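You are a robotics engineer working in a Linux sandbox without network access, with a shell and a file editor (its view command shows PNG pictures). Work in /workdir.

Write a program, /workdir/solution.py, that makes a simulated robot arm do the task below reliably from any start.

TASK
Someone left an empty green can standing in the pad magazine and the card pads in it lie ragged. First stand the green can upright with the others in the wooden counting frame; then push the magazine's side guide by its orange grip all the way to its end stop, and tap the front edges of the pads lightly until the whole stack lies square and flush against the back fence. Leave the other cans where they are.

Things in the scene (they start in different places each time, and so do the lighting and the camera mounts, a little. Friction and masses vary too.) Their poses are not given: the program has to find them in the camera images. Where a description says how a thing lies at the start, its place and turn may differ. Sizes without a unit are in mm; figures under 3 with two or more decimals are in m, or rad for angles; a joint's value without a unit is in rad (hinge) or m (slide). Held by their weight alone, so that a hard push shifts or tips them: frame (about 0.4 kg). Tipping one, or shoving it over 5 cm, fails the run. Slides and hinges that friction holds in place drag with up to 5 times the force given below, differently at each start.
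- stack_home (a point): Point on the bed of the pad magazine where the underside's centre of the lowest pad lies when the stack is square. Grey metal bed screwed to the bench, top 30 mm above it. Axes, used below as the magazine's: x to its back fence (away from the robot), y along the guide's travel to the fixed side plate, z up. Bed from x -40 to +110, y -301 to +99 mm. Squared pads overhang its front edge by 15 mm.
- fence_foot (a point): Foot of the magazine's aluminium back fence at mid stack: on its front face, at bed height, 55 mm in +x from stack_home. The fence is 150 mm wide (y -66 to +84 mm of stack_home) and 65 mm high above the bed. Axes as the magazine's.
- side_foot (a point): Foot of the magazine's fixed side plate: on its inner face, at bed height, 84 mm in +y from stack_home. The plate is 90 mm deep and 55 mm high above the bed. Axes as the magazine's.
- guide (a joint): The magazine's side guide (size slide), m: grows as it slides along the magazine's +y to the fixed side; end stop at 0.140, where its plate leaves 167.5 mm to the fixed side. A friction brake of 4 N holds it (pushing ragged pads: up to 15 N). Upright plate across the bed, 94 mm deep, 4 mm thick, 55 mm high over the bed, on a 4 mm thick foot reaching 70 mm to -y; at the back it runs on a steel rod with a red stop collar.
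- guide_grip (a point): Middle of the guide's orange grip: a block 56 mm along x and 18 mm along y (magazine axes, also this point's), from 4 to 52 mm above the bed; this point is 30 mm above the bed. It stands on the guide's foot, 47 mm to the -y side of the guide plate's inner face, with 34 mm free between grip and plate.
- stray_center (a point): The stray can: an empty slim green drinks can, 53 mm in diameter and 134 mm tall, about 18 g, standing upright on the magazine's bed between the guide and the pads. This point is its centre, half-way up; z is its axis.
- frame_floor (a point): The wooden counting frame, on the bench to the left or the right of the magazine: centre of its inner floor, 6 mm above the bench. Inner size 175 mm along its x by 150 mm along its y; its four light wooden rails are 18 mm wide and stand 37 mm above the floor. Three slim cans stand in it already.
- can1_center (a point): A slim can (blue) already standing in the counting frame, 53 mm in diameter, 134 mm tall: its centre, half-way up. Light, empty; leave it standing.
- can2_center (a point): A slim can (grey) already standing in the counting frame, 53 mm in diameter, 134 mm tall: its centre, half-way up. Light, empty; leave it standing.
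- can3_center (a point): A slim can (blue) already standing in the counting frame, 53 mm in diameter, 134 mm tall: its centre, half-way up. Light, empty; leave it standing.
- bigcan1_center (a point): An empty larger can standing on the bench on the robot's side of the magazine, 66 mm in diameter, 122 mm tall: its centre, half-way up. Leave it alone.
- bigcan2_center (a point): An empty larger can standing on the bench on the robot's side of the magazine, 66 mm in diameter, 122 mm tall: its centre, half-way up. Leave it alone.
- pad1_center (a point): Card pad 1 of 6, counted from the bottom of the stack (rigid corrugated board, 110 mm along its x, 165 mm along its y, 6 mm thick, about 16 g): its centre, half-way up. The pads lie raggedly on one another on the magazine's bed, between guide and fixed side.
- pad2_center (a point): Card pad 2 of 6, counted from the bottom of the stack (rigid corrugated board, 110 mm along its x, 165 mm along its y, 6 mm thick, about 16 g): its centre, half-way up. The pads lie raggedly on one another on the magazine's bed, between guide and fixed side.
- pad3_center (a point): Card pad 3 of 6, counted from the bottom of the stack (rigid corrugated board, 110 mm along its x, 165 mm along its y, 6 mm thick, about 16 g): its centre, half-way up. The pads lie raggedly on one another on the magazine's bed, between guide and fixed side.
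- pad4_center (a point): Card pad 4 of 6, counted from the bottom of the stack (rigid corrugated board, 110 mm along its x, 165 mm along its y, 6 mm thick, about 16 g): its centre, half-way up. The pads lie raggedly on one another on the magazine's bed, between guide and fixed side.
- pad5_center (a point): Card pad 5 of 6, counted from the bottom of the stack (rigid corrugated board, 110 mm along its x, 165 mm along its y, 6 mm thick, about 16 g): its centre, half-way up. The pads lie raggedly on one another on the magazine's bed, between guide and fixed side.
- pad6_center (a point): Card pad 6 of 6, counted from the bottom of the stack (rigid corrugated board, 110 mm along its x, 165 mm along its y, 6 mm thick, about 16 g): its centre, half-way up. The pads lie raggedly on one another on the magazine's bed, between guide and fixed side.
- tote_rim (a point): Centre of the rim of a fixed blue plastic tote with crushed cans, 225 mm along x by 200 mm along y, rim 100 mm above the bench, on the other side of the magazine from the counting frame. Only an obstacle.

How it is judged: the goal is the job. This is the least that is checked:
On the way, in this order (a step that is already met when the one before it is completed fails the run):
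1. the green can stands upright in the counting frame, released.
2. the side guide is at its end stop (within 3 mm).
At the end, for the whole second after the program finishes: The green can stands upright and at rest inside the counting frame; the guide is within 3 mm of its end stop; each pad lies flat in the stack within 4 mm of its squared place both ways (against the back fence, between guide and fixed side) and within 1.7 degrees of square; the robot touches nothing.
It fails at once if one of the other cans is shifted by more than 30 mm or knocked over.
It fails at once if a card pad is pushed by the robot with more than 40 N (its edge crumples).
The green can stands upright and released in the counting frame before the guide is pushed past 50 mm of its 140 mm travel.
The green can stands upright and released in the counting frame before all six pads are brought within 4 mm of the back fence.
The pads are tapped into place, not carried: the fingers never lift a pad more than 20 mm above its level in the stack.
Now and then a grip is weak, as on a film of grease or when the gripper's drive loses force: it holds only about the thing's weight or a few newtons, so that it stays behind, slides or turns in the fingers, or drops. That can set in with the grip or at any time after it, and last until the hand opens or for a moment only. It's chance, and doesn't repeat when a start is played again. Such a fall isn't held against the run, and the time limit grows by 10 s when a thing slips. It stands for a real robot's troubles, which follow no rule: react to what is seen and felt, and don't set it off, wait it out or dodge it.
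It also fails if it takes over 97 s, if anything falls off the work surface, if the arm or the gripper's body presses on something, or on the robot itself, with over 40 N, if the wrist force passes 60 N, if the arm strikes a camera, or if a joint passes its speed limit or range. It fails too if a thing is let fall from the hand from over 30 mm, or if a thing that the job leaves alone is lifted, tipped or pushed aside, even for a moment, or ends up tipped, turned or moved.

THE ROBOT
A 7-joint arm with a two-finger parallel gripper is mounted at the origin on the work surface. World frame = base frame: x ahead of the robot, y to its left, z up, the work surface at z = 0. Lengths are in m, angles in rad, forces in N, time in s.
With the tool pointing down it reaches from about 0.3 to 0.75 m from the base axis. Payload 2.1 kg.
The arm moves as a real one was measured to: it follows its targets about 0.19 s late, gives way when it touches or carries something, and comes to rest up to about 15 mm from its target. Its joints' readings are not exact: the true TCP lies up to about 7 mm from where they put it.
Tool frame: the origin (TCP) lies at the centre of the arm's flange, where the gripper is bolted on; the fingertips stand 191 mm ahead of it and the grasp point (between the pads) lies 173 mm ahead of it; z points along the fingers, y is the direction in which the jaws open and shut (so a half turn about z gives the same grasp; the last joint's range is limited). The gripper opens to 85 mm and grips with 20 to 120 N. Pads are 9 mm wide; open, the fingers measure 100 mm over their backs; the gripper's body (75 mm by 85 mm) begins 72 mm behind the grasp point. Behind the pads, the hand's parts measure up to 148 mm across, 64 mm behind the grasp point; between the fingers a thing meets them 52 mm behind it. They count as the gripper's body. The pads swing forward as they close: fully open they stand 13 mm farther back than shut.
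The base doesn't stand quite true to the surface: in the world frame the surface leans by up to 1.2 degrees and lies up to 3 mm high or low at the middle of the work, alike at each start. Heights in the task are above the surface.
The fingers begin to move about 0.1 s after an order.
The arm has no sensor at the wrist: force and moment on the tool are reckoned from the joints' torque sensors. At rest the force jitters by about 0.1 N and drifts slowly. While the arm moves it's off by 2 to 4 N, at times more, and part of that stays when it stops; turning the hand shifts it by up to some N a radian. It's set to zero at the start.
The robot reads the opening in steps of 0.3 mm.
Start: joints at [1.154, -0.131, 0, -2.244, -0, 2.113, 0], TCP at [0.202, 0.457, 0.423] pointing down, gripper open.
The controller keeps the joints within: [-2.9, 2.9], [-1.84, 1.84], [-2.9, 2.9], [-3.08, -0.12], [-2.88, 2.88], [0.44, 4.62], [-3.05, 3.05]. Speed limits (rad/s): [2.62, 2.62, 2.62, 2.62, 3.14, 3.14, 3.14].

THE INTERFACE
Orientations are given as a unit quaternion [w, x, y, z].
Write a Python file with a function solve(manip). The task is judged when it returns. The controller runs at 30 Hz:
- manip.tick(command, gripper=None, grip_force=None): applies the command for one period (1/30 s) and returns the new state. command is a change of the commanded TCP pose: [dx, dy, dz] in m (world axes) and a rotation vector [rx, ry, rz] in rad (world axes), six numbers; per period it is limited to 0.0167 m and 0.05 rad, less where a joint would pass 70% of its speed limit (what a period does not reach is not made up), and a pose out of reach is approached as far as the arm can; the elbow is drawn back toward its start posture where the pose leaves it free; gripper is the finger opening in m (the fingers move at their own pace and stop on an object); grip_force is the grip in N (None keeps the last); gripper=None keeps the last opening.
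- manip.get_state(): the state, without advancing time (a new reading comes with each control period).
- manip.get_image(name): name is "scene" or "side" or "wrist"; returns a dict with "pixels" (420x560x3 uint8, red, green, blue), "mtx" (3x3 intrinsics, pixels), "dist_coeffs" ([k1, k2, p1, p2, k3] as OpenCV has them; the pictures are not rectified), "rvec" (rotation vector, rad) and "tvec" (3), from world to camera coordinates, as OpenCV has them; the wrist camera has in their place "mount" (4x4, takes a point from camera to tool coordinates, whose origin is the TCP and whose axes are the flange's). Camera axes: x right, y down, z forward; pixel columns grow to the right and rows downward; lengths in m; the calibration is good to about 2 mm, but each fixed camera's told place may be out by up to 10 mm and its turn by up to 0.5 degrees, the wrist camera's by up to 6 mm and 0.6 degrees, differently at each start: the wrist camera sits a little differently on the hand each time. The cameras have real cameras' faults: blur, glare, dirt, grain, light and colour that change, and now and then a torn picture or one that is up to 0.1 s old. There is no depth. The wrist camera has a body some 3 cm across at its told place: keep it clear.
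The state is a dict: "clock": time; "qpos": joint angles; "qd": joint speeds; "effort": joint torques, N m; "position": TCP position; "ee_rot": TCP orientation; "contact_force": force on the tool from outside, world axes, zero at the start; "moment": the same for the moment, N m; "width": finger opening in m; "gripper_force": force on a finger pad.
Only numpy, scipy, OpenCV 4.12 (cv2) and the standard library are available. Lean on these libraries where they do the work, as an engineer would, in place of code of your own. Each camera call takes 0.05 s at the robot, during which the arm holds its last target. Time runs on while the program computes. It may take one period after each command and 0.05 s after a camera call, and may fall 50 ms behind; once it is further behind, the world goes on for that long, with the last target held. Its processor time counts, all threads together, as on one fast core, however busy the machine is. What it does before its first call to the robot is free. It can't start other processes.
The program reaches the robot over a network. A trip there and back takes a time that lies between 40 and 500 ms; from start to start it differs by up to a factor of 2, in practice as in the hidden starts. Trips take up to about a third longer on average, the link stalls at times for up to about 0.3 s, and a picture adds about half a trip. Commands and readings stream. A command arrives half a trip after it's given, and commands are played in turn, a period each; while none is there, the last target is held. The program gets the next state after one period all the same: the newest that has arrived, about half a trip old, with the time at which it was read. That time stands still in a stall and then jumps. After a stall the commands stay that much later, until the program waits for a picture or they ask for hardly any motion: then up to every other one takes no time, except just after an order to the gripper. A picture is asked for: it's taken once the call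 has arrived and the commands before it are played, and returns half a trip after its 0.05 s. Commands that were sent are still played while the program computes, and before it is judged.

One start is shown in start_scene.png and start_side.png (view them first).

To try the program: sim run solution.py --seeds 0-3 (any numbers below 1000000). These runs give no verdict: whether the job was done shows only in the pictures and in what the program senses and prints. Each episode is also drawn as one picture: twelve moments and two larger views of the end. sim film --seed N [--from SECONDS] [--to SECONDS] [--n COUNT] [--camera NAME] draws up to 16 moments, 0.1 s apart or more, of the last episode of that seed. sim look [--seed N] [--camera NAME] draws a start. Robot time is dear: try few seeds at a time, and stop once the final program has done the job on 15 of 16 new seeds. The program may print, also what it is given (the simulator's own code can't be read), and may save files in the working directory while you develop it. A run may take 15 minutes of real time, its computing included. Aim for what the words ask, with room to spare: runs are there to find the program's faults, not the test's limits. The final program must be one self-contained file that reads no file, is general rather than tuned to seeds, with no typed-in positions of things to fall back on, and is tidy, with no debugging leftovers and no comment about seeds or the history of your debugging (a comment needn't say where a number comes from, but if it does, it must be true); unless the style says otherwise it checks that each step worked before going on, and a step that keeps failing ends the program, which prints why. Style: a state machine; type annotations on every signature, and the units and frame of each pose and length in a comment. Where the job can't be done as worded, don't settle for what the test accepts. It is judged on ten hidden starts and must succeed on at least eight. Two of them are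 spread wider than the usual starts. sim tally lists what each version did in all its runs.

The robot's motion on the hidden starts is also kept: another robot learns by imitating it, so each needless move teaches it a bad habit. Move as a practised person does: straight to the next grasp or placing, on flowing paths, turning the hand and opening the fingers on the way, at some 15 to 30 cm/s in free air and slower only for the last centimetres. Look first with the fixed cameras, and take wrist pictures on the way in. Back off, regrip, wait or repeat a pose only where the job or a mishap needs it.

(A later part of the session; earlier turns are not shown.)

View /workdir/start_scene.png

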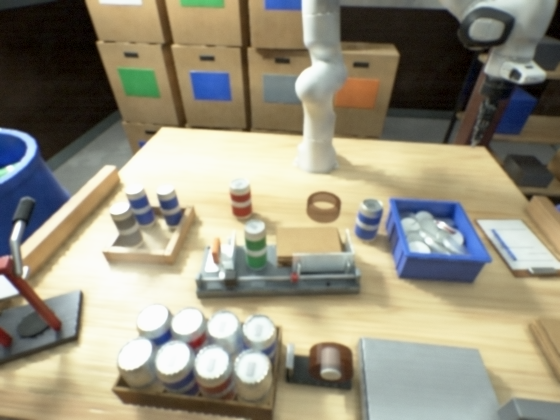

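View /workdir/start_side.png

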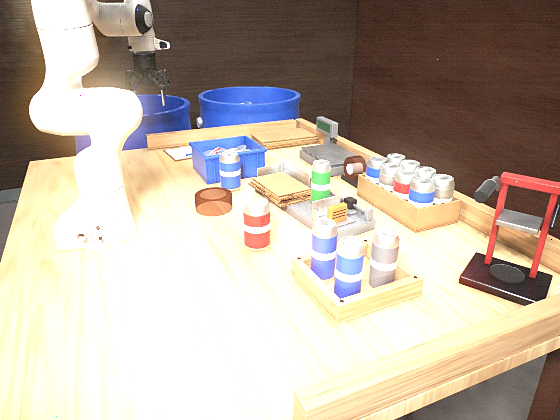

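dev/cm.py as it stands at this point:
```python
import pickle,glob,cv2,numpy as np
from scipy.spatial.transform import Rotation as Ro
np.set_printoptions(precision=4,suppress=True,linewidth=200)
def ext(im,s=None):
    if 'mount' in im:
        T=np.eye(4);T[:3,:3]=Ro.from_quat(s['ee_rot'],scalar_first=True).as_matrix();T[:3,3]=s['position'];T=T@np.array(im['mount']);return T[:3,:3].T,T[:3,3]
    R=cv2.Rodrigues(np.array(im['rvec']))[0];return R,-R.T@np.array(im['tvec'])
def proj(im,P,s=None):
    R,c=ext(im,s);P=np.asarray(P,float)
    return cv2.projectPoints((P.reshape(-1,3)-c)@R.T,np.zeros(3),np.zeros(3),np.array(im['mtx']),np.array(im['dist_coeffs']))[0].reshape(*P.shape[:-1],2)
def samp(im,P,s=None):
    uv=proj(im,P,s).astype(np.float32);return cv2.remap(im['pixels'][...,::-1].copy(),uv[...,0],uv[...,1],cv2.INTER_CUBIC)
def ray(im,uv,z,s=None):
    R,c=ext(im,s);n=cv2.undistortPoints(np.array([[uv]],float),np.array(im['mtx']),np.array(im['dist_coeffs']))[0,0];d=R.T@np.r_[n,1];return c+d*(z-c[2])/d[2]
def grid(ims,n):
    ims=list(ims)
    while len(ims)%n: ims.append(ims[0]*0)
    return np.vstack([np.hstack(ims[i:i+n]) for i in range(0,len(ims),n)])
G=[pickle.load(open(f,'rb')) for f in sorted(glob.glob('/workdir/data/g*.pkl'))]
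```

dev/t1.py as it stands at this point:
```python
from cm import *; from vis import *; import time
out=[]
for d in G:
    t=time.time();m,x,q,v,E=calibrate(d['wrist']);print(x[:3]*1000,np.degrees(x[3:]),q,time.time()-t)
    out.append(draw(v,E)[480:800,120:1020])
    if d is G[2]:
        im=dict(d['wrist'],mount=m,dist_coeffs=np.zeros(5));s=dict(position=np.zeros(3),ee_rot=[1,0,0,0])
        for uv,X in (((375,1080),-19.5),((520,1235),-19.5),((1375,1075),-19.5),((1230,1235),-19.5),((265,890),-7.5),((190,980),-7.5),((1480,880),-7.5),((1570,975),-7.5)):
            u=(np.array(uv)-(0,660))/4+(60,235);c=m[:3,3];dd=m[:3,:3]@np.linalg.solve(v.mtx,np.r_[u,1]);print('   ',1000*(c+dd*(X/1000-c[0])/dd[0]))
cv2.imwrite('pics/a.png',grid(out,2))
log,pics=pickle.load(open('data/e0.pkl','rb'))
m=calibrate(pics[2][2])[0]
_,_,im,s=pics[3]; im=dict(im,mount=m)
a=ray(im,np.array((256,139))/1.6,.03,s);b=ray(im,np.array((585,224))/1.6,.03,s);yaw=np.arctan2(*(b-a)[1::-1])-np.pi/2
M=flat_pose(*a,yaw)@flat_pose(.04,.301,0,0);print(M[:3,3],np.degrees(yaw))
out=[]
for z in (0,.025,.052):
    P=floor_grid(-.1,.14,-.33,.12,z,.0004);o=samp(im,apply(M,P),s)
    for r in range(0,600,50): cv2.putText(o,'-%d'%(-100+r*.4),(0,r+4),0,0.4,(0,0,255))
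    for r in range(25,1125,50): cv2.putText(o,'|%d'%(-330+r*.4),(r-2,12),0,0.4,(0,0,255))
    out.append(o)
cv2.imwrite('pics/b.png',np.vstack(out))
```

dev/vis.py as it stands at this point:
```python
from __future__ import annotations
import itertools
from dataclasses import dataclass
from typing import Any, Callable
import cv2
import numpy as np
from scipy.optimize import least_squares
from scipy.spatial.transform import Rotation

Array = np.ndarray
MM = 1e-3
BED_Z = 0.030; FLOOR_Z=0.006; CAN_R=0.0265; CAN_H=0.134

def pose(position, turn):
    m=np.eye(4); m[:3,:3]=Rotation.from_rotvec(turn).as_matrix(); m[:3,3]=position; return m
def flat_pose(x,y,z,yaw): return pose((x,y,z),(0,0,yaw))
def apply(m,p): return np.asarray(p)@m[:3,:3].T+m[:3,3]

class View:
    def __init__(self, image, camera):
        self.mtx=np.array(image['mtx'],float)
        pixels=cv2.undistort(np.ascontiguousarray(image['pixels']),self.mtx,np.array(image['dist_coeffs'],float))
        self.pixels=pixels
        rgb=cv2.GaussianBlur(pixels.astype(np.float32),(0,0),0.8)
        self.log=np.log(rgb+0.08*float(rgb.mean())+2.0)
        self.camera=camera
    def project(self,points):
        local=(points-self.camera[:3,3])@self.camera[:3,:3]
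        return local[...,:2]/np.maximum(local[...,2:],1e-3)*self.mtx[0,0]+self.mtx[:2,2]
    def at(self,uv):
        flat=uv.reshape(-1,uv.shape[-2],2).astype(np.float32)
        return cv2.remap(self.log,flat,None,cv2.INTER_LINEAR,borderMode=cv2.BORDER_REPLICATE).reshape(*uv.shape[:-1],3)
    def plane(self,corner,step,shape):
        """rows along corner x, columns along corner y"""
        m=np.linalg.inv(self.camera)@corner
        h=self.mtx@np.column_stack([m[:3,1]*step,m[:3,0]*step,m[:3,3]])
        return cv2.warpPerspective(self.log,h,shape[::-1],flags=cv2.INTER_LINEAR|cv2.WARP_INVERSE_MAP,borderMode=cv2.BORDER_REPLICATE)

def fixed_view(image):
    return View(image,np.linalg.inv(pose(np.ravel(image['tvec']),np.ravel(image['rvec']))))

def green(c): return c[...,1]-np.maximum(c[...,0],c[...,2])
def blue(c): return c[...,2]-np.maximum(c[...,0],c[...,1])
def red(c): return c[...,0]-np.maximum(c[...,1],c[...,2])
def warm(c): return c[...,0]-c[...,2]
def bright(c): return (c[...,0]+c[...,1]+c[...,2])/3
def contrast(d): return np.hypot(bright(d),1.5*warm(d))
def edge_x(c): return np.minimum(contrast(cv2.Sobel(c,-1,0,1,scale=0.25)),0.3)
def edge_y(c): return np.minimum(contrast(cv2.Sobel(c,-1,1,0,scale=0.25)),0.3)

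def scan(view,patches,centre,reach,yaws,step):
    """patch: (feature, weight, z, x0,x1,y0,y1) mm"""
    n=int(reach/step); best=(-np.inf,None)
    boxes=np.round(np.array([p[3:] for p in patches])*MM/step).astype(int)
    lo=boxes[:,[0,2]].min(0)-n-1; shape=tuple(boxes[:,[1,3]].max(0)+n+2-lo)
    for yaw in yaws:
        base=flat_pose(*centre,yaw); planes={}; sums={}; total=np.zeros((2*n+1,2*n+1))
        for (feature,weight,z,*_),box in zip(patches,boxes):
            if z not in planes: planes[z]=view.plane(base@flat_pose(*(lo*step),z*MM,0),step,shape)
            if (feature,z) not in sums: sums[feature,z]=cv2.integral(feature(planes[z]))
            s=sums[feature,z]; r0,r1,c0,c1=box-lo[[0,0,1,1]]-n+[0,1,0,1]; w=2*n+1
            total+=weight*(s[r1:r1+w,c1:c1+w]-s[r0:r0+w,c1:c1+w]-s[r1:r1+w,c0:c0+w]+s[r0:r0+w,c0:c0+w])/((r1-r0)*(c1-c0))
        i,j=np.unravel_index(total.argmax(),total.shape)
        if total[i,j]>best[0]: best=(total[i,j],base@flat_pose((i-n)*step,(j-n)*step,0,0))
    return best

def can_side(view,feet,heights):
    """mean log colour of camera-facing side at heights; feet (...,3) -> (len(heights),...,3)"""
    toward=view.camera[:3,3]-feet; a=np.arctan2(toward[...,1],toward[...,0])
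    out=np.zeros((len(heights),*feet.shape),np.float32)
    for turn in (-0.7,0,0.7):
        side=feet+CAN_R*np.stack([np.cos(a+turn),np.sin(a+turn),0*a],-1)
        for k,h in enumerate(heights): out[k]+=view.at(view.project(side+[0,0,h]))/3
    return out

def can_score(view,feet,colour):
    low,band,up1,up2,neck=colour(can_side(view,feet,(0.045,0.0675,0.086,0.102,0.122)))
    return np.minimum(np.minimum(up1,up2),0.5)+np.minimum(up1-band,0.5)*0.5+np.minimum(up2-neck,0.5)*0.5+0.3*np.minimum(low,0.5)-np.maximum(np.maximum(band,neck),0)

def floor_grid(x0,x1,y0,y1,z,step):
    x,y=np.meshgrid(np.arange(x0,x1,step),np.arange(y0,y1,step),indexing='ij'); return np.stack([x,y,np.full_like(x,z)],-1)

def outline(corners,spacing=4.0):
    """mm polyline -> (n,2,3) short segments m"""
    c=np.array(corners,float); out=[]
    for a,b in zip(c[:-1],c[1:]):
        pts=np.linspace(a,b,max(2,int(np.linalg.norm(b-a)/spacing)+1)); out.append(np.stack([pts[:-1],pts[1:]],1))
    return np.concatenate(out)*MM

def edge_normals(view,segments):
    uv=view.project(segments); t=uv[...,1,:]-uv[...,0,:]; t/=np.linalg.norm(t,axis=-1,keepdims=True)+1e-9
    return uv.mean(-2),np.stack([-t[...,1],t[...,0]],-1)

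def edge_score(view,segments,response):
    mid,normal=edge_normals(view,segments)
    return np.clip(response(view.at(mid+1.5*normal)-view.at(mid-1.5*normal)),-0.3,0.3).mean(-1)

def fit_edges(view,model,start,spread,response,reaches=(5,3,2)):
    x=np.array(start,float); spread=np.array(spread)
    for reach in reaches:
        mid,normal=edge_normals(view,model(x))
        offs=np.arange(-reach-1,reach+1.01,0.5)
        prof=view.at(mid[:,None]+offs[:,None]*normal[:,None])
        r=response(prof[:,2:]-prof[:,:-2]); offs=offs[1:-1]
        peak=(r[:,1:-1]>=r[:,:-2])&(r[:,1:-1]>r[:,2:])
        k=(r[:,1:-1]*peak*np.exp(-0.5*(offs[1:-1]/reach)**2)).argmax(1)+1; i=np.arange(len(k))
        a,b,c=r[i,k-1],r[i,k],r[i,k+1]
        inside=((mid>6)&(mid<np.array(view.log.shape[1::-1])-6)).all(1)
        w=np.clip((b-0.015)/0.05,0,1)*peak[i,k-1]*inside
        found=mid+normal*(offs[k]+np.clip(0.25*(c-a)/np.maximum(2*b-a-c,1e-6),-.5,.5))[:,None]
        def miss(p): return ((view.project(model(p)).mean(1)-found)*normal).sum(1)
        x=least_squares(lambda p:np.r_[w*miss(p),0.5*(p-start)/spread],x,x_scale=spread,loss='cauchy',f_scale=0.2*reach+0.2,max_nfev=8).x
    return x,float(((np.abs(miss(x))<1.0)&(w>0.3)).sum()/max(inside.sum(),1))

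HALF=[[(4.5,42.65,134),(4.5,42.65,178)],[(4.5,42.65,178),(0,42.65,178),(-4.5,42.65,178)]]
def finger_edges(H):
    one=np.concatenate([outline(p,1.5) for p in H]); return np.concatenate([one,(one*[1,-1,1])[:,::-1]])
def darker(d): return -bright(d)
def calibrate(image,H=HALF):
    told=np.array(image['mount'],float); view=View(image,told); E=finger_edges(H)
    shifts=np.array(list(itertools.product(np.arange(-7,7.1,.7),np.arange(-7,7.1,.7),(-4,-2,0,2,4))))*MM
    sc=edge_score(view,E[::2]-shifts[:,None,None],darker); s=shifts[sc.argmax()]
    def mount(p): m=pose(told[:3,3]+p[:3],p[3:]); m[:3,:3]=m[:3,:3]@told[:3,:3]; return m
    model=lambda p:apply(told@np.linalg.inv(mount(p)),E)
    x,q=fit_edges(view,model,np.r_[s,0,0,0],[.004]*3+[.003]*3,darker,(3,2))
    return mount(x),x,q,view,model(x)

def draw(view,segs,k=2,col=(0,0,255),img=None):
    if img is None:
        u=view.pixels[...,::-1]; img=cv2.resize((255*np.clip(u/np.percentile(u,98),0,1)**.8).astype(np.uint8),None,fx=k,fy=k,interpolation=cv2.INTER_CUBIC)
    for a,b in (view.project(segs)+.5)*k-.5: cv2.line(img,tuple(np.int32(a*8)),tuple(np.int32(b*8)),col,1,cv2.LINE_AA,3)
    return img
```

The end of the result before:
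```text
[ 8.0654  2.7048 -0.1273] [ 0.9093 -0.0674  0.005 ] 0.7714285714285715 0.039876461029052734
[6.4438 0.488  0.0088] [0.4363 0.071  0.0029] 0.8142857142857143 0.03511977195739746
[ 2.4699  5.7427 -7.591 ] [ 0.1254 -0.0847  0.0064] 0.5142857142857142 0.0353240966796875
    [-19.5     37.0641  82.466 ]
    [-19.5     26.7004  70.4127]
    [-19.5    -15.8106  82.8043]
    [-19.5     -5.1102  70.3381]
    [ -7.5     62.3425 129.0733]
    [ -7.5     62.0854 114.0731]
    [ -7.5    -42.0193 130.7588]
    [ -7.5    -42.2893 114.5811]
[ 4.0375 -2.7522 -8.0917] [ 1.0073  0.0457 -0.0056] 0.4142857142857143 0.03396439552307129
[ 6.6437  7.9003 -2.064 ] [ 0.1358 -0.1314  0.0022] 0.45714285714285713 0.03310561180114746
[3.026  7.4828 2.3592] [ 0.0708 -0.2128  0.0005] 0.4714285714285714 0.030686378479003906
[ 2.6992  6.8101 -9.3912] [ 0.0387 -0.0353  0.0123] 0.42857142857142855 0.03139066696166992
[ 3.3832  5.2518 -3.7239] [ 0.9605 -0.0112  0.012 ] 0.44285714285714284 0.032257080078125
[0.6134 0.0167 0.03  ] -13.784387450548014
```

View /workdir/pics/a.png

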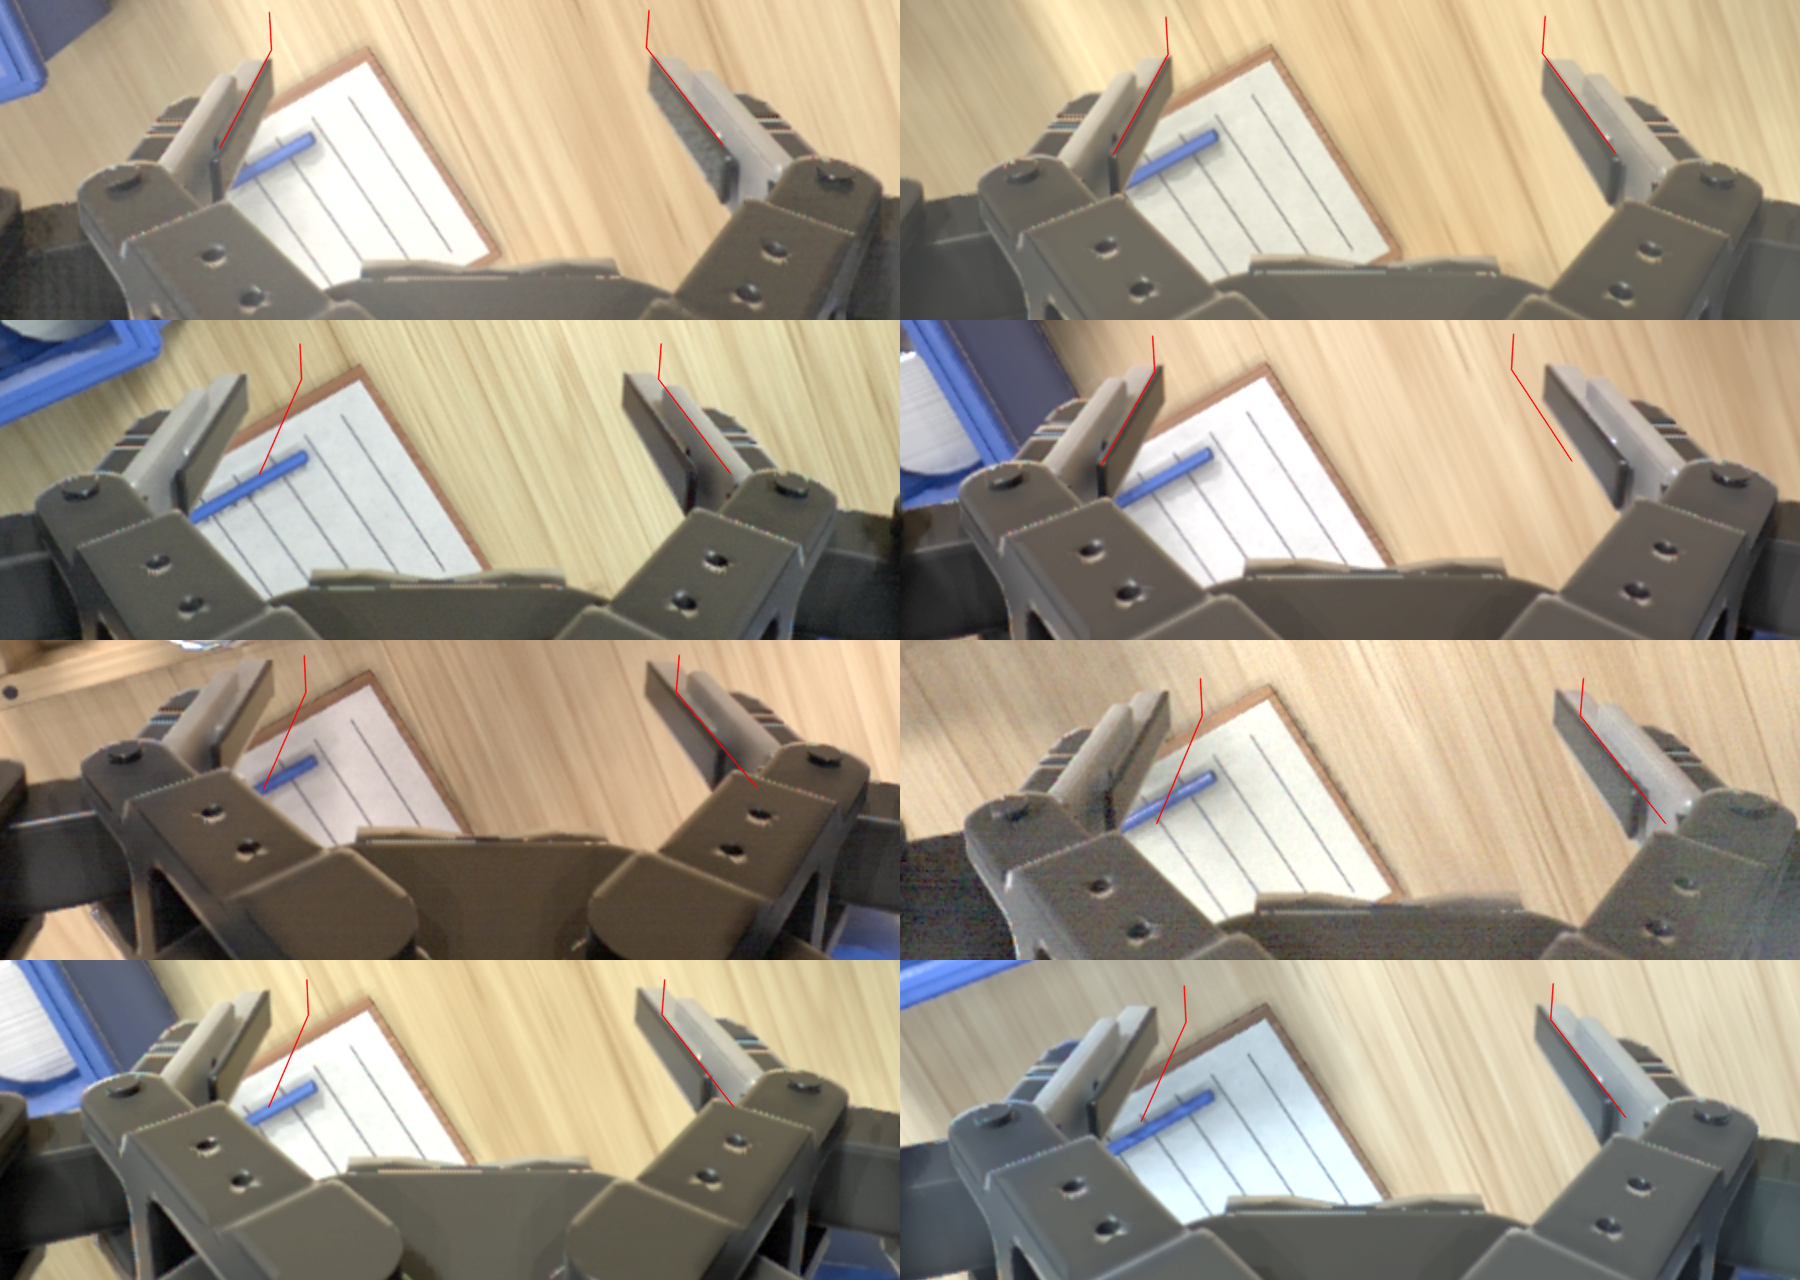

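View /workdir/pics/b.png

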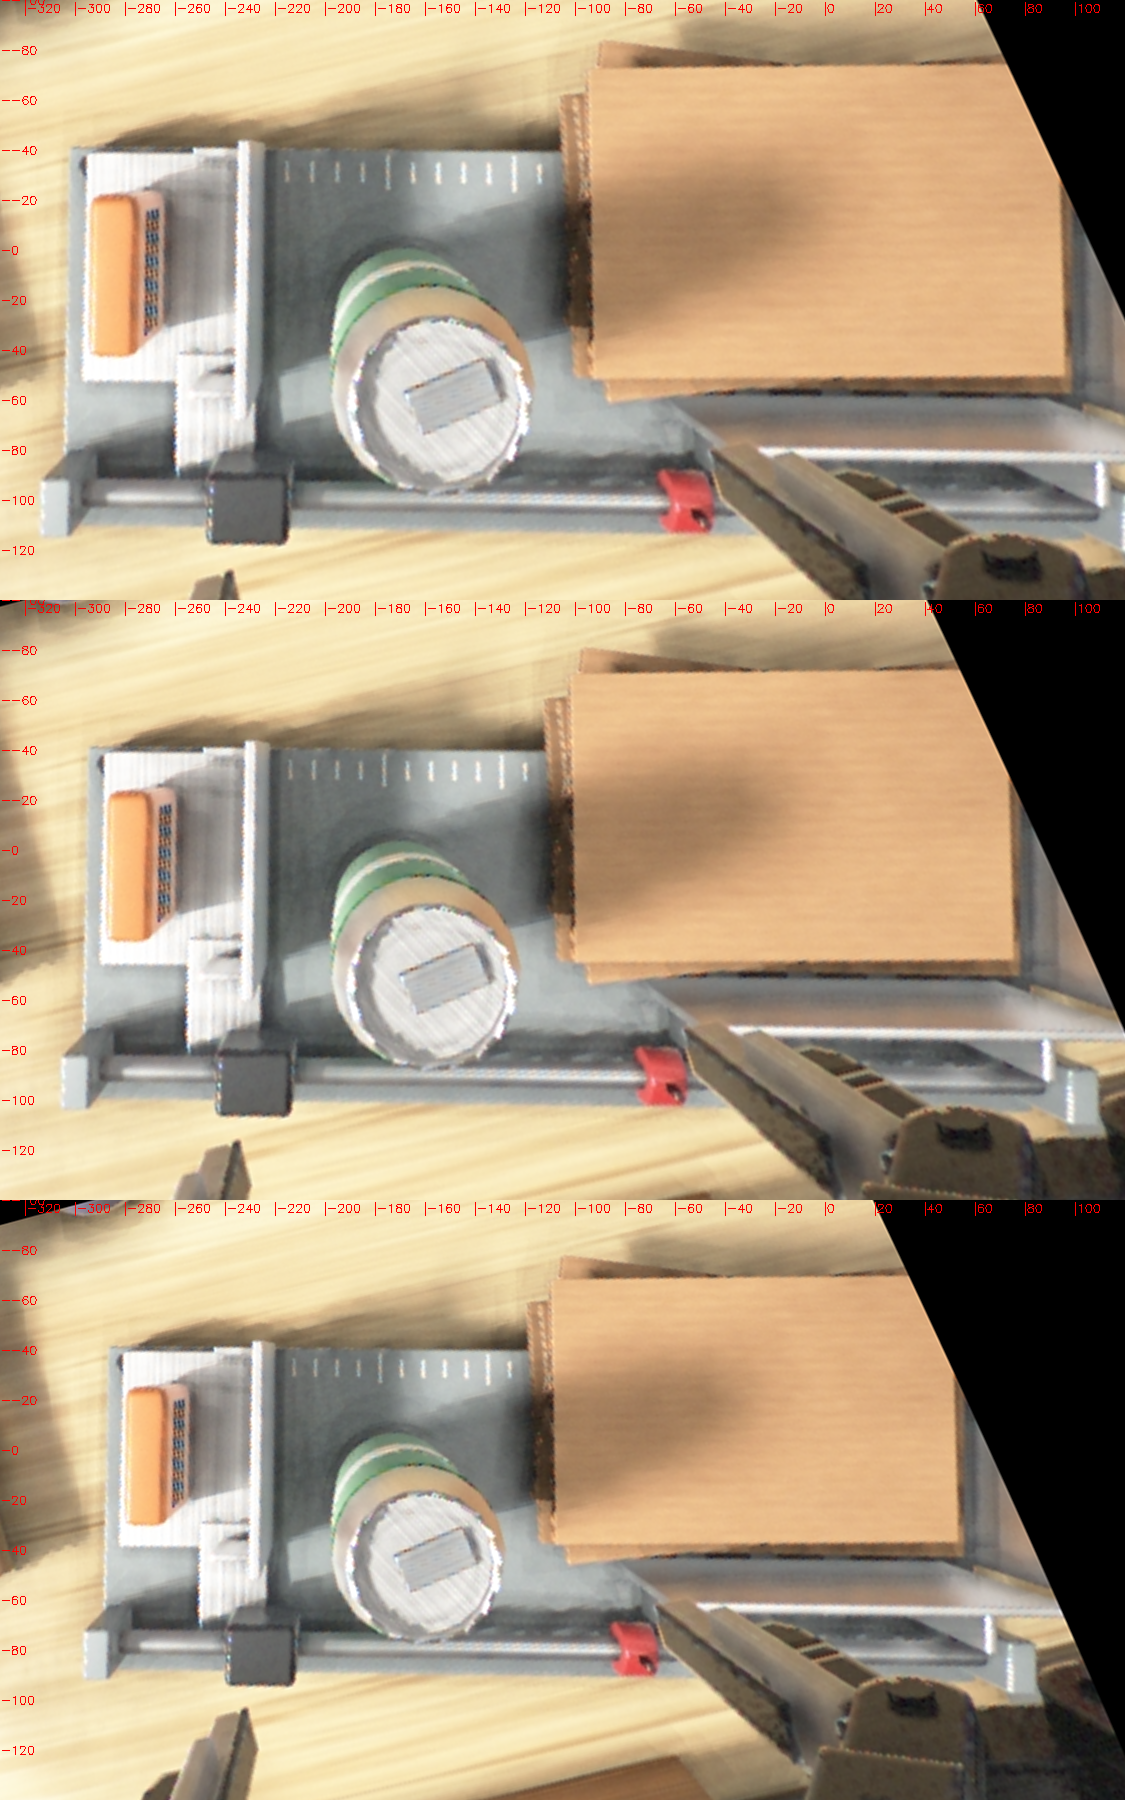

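```bash
cd /workdir; sed -i 's/def darker(d): return -bright(d)/def darker(d): return bright(d)/' dev/vis.py; python3 dev/t1.py
cat >> dev/vis.py <<'E'

def cool(c): return -warm(c)
def mag_patches():
    return [(cool,1.0,30,-36,-26,-215,-125),(warm,1.0,30,-56,-46,-295,-125),(cool,1.0,30,95,107,-295,95),(warm,1.0,0,116,128,-295,95),
            (cool,0.5,30,55,90,-295,-100),(warm,0.5,30,-30,100,-320,-308),
            (red,1.0,82,-22,28,-276,-264),(red,1.0,52,84,92,-72,-64)]
def frame_patches():
    P=[]
    for s in (-1,1):
        for d in (87.5,105.5): P.append((edge_x,1,43,s*d,s*d,-75,75))
        for d in (75,93): P.append((edge_y,1,43,-87,87,s*d,s*d))
        P.append((warm,0.15,43,s*96.5-4,s*96.5+4,-90,90));P.append((warm,0.15,43,-100,100,s*84-4,s*84+4))
    return P
E
cat > dev/t2.py <<'E'
from cm import *; from vis import *; import time
out=[]
def rect(x0,x1,y0,y1,z): return outline([(x0,y0,z),(x1,y0,z),(x1,y1,z),(x0,y1,z),(x0,y0,z)],50)
def circ(p,z):
    a=np.linspace(0,6.283,13);return outline(np.c_[p[0]*1000+22*np.cos(a),p[1]*1000+22*np.sin(a),0*a+z],50)
for d in G:
    t=time.time();v=fixed_view(d['scene']);w=fixed_view(d['side'])
    F=floor_grid(.35,.8,-.45,.2,BED_Z,.005);s=can_score(v,F,green);can=F.reshape(-1,3)[s.argmax()]
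    s2=can_score(w,F,green);print('can',can,s.max(),F.reshape(-1,3)[s2.argmax()],s2.max(),time.time()-t)
    sc,M=scan(v,mag_patches(),(can[0],can[1]+.165,0),.08,np.radians(np.arange(-32,33,2)),.003)
    print(' mag %.2f'%sc,M[:3,3],np.degrees(np.arctan2(M[1,0],M[0,0])),apply(np.linalg.inv(M),can),time.time()-t)
    img=draw(v,apply(M,rect(-40,110,-301,99,30)));draw(v,circ(can,164),img=img)
    F=floor_grid(.15,.75,-.7,.7,FLOOR_Z,.005);s=can_score(v,F,blue)
    for k in range(4):
        p=F.reshape(-1,3)[s.argmax()];sm=s.max();s[np.linalg.norm(F-p,axis=-1)<.05]=-9
        sc,Fr=scan(v,frame_patches(),(p[0],p[1],0),.07,np.radians(np.arange(-32,33,4)),.003)
        print('   blue',p,'%.2f'%sm,'frame %.2f'%sc,Fr[:2,3],np.degrees(np.arctan2(Fr[1,0],Fr[0,0])).round())
        draw(v,circ(p,140),img=img)
        if k<3: draw(v,apply(Fr,rect(-105.5,105.5,-93,93,43)),img=img,col=[(0,255,0),(255,0,255),(255,255,0)][k])
    print(time.time()-t)
    out.append(img[280:700,120:1040])
cv2.imwrite('pics/b.png',grid(out,2))
E
python3 dev/t2.py
```

View /workdir/pics/a.png

View /workdir/pics/b.png

```text
[-1.0488 -0.2202  1.8374] [ 0.0243 -0.2129  0.6408] 0.9857142857142858 0.03608250617980957
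[-2.6879 -1.5344 -0.6337] [-0.4624 -0.0502 -0.058 ] 0.9571428571428572 0.028830289840698242
[-0.8794 -5.0289  1.5817] [0.1942 0.0142 0.2113] 0.9428571428571428 0.029456615447998047
    [-19.5     28.2802  96.71  ]
    [-19.5     17.1607  83.731 ]
    [-19.5    -28.3772  96.6911]
    [-19.5    -16.9421  83.4553]
    [ -7.5     54.6263 144.9889]
    [ -7.5     54.3966 129.1578]
    [ -7.5    -55.4708 145.8241]
    [ -7.5    -55.7607 128.8623]
[ 2.0587 -0.5457  3.0114] [ 0.2366 -0.0635  0.0874] 0.9571428571428572 0.029321670532226562
[ 5.9796  0.064  -1.4643] [-0.1015  0.0648 -0.1566] 0.9142857142857143 0.03198409080505371
[1.5598 1.0356 5.0195] [ 0.2044 -0.0105  0.1056] 0.9428571428571428 0.03288865089416504
[ 2.8604 -0.8463 -4.0662] [0.171  0.0124 0.1851] 0.9571428571428572 0.03171420097351074
[ 1.8559 -2.9117  1.9694] [ 0.0297 -0.1062  0.1653] 0.9571428571428572 0.03184080123901367
[0.6054 0.0134 0.03  ] -14.42783692648035
can [ 0.57 -0.16  0.03] 0.57535046 [ 0.565 -0.175  0.03 ] 1.15 0.025744915008544922
 mag 1.64 [0.5933 0.0116 0.    ] -13.999999999999998 [ 0.0189 -0.1721  0.03  ] 0.06635642051696777
   blue [0.39  0.365 0.006] 0.77 frame 1.38 [0.4057 0.3476] -8.0
   blue [0.385 0.315 0.006] 0.66 frame 1.38 [0.4049 0.3486] -8.0
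   blue [ 0.425 -0.42   0.006] 0.64 frame 1.63 [ 0.4784 -0.4524] 4.0
   blue [ 0.43  -0.505  0.006] 0.55 frame 1.65 [ 0.4775 -0.4536] 4.0
0.15202617645263672
can [ 0.62  -0.165  0.03 ] 0.49598992 [ 0.59 -0.17  0.03] 1.15 0.024307966232299805
 mag 1.18 [ 0.5882 -0.0249  0.    ] -9.999999999999998 [ 0.0557 -0.1325  0.03  ] 0.06499934196472168
   blue [0.4   0.31  0.006] 0.86 frame 1.50 [0.4229 0.2934] -4.0
   blue [0.4   0.26  0.006] 0.63 frame 1.51 [0.4713 0.2911] -4.0
   blue [0.49  0.38  0.006] 0.52 frame 1.22 [0.4244 0.3455] -4.0
   blue [0.375 0.205 0.006] 0.47 frame 1.30 [0.4159 0.2804] 8.0
0.14418745040893555
can [ 0.57 -0.06  0.03] 0.24864763 [ 0.55 -0.07  0.03] 1.1370267 0.020567655563354492
 mag 1.03 [0.53   0.1071 0.    ] 9.999999999999998 [ 0.0103 -0.1715  0.03  ] 0.06252455711364746
   blue [0.36  0.31  0.006] 0.76 frame 1.39 [0.384 0.352] 0.0
   blue [0.36  0.36  0.006] 0.64 frame 1.39 [0.384 0.351] 0.0
   blue [0.39  0.155 0.006] 0.48 frame 1.02 [0.444 0.161] 0.0
   blue [0.355 0.26  0.006] 0.44 frame 1.22 [0.424 0.329] 0.0
0.14033842086791992
can [ 0.59 -0.07  0.03] 0.61635077 [ 0.58  -0.075  0.03 ] 1.15 0.022133350372314453
 mag 1.43 [0.578 0.101 0.   ] 0.0 [ 0.012 -0.171  0.03 ] 0.06441664695739746
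   blue [0.4   0.225 0.006] 0.75 frame 1.09 [0.3723 0.2883] -32.0
   blue [0.4   0.415 0.006] 0.66 frame 1.40 [0.421 0.415] 0.0
   blue [0.45  0.205 0.006] 0.60 frame 1.06 [0.483 0.265] 0.0
   blue [0.4   0.365 0.006] 0.57 frame 1.39 [0.421 0.416] 0.0
0.14435887336730957
can [ 0.515 -0.035  0.03 ] 0.7070303 [ 0.455 -0.02   0.03 ] 1.0966713 0.019644737243652344
 mag 1.38 [0.48   0.1126 0.    ] -6.000000000000001 [ 0.0502 -0.1431  0.03  ] 0.06003546714782715
   blue [0.295 0.42  0.006] 1.03 frame 1.50 [0.3448 0.3645] -8.0
   blue [ 0.255 -0.46   0.006] 0.97 frame 1.50 [ 0.264 -0.424] 0.0
   blue [ 0.25  -0.41   0.006] 0.73 frame 1.51 [ 0.262 -0.425] 0.0
   blue [0.32  0.195 0.006] 0.71 frame 1.27 [0.3659 0.2532] 20.0
0.1404097080230713
can [ 0.575 -0.16   0.03 ] 0.70851034 [ 0.59  -0.125  0.03 ] 1.1428864 0.024025440216064453
 mag 1.22 [0.59  0.004 0.   ] -4.0 [-0.0035 -0.1646  0.03  ] 0.06485462188720703
   blue [0.455 0.355 0.006] 0.93 frame 1.41 [0.5151 0.3117] -4.0
   blue [ 0.415 -0.515  0.006] 0.76 frame 1.42 [ 0.4367 -0.5676] 4.0
   blue [ 0.415 -0.235  0.006] 0.72 frame 1.09 [ 0.4516 -0.2916] 12.0
   blue [ 0.445 -0.58   0.006] 0.67 frame 1.41 [ 0.438  -0.5655] 4.0
0.1448819637298584
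can [ 0.57  -0.055  0.03 ] 0.57177365 [ 0.585 -0.055  0.03 ] 1.15 0.021054983139038086
 mag 1.57 [0.6166 0.1091 0.    ] -15.999999999999996 [ 0.0005 -0.1706  0.03  ] 0.0623779296875
   blue [0.385 0.415 0.006] 0.75 frame 1.47 [0.397 0.406] 0.0
   blue [ 0.435 -0.44   0.006] 0.66 frame 1.63 [ 0.4952 -0.3961] -4.0
   blue [0.38  0.365 0.006] 0.66 frame 1.46 [0.398 0.407] 0.0
   blue [0.47  0.485 0.006] 0.58 frame 1.29 [0.401 0.416] 0.0
0.15401864051818848
can [ 0.49 -0.09  0.03] 0.8682264 [ 0.49  -0.085  0.03 ] 1.15 0.020482540130615234
 mag 1.93 [0.5053 0.0759 0.    ] -8.0 [ 0.008  -0.1664  0.03  ] 0.06221771240234375
   blue [ 0.375 -0.175  0.006] 0.89 frame 1.42 [ 0.426 -0.106] 0.0
   blue [0.295 0.34  0.006] 0.85 frame 1.50 [0.2963 0.3277] -8.0
   blue [ 0.35  -0.425  0.006] 0.78 frame 1.64 [ 0.4128 -0.4627] 4.0
   blue [0.295 0.29  0.006] 0.61 frame 1.50 [0.2931 0.3242] -12.0
0.1451413631439209
```

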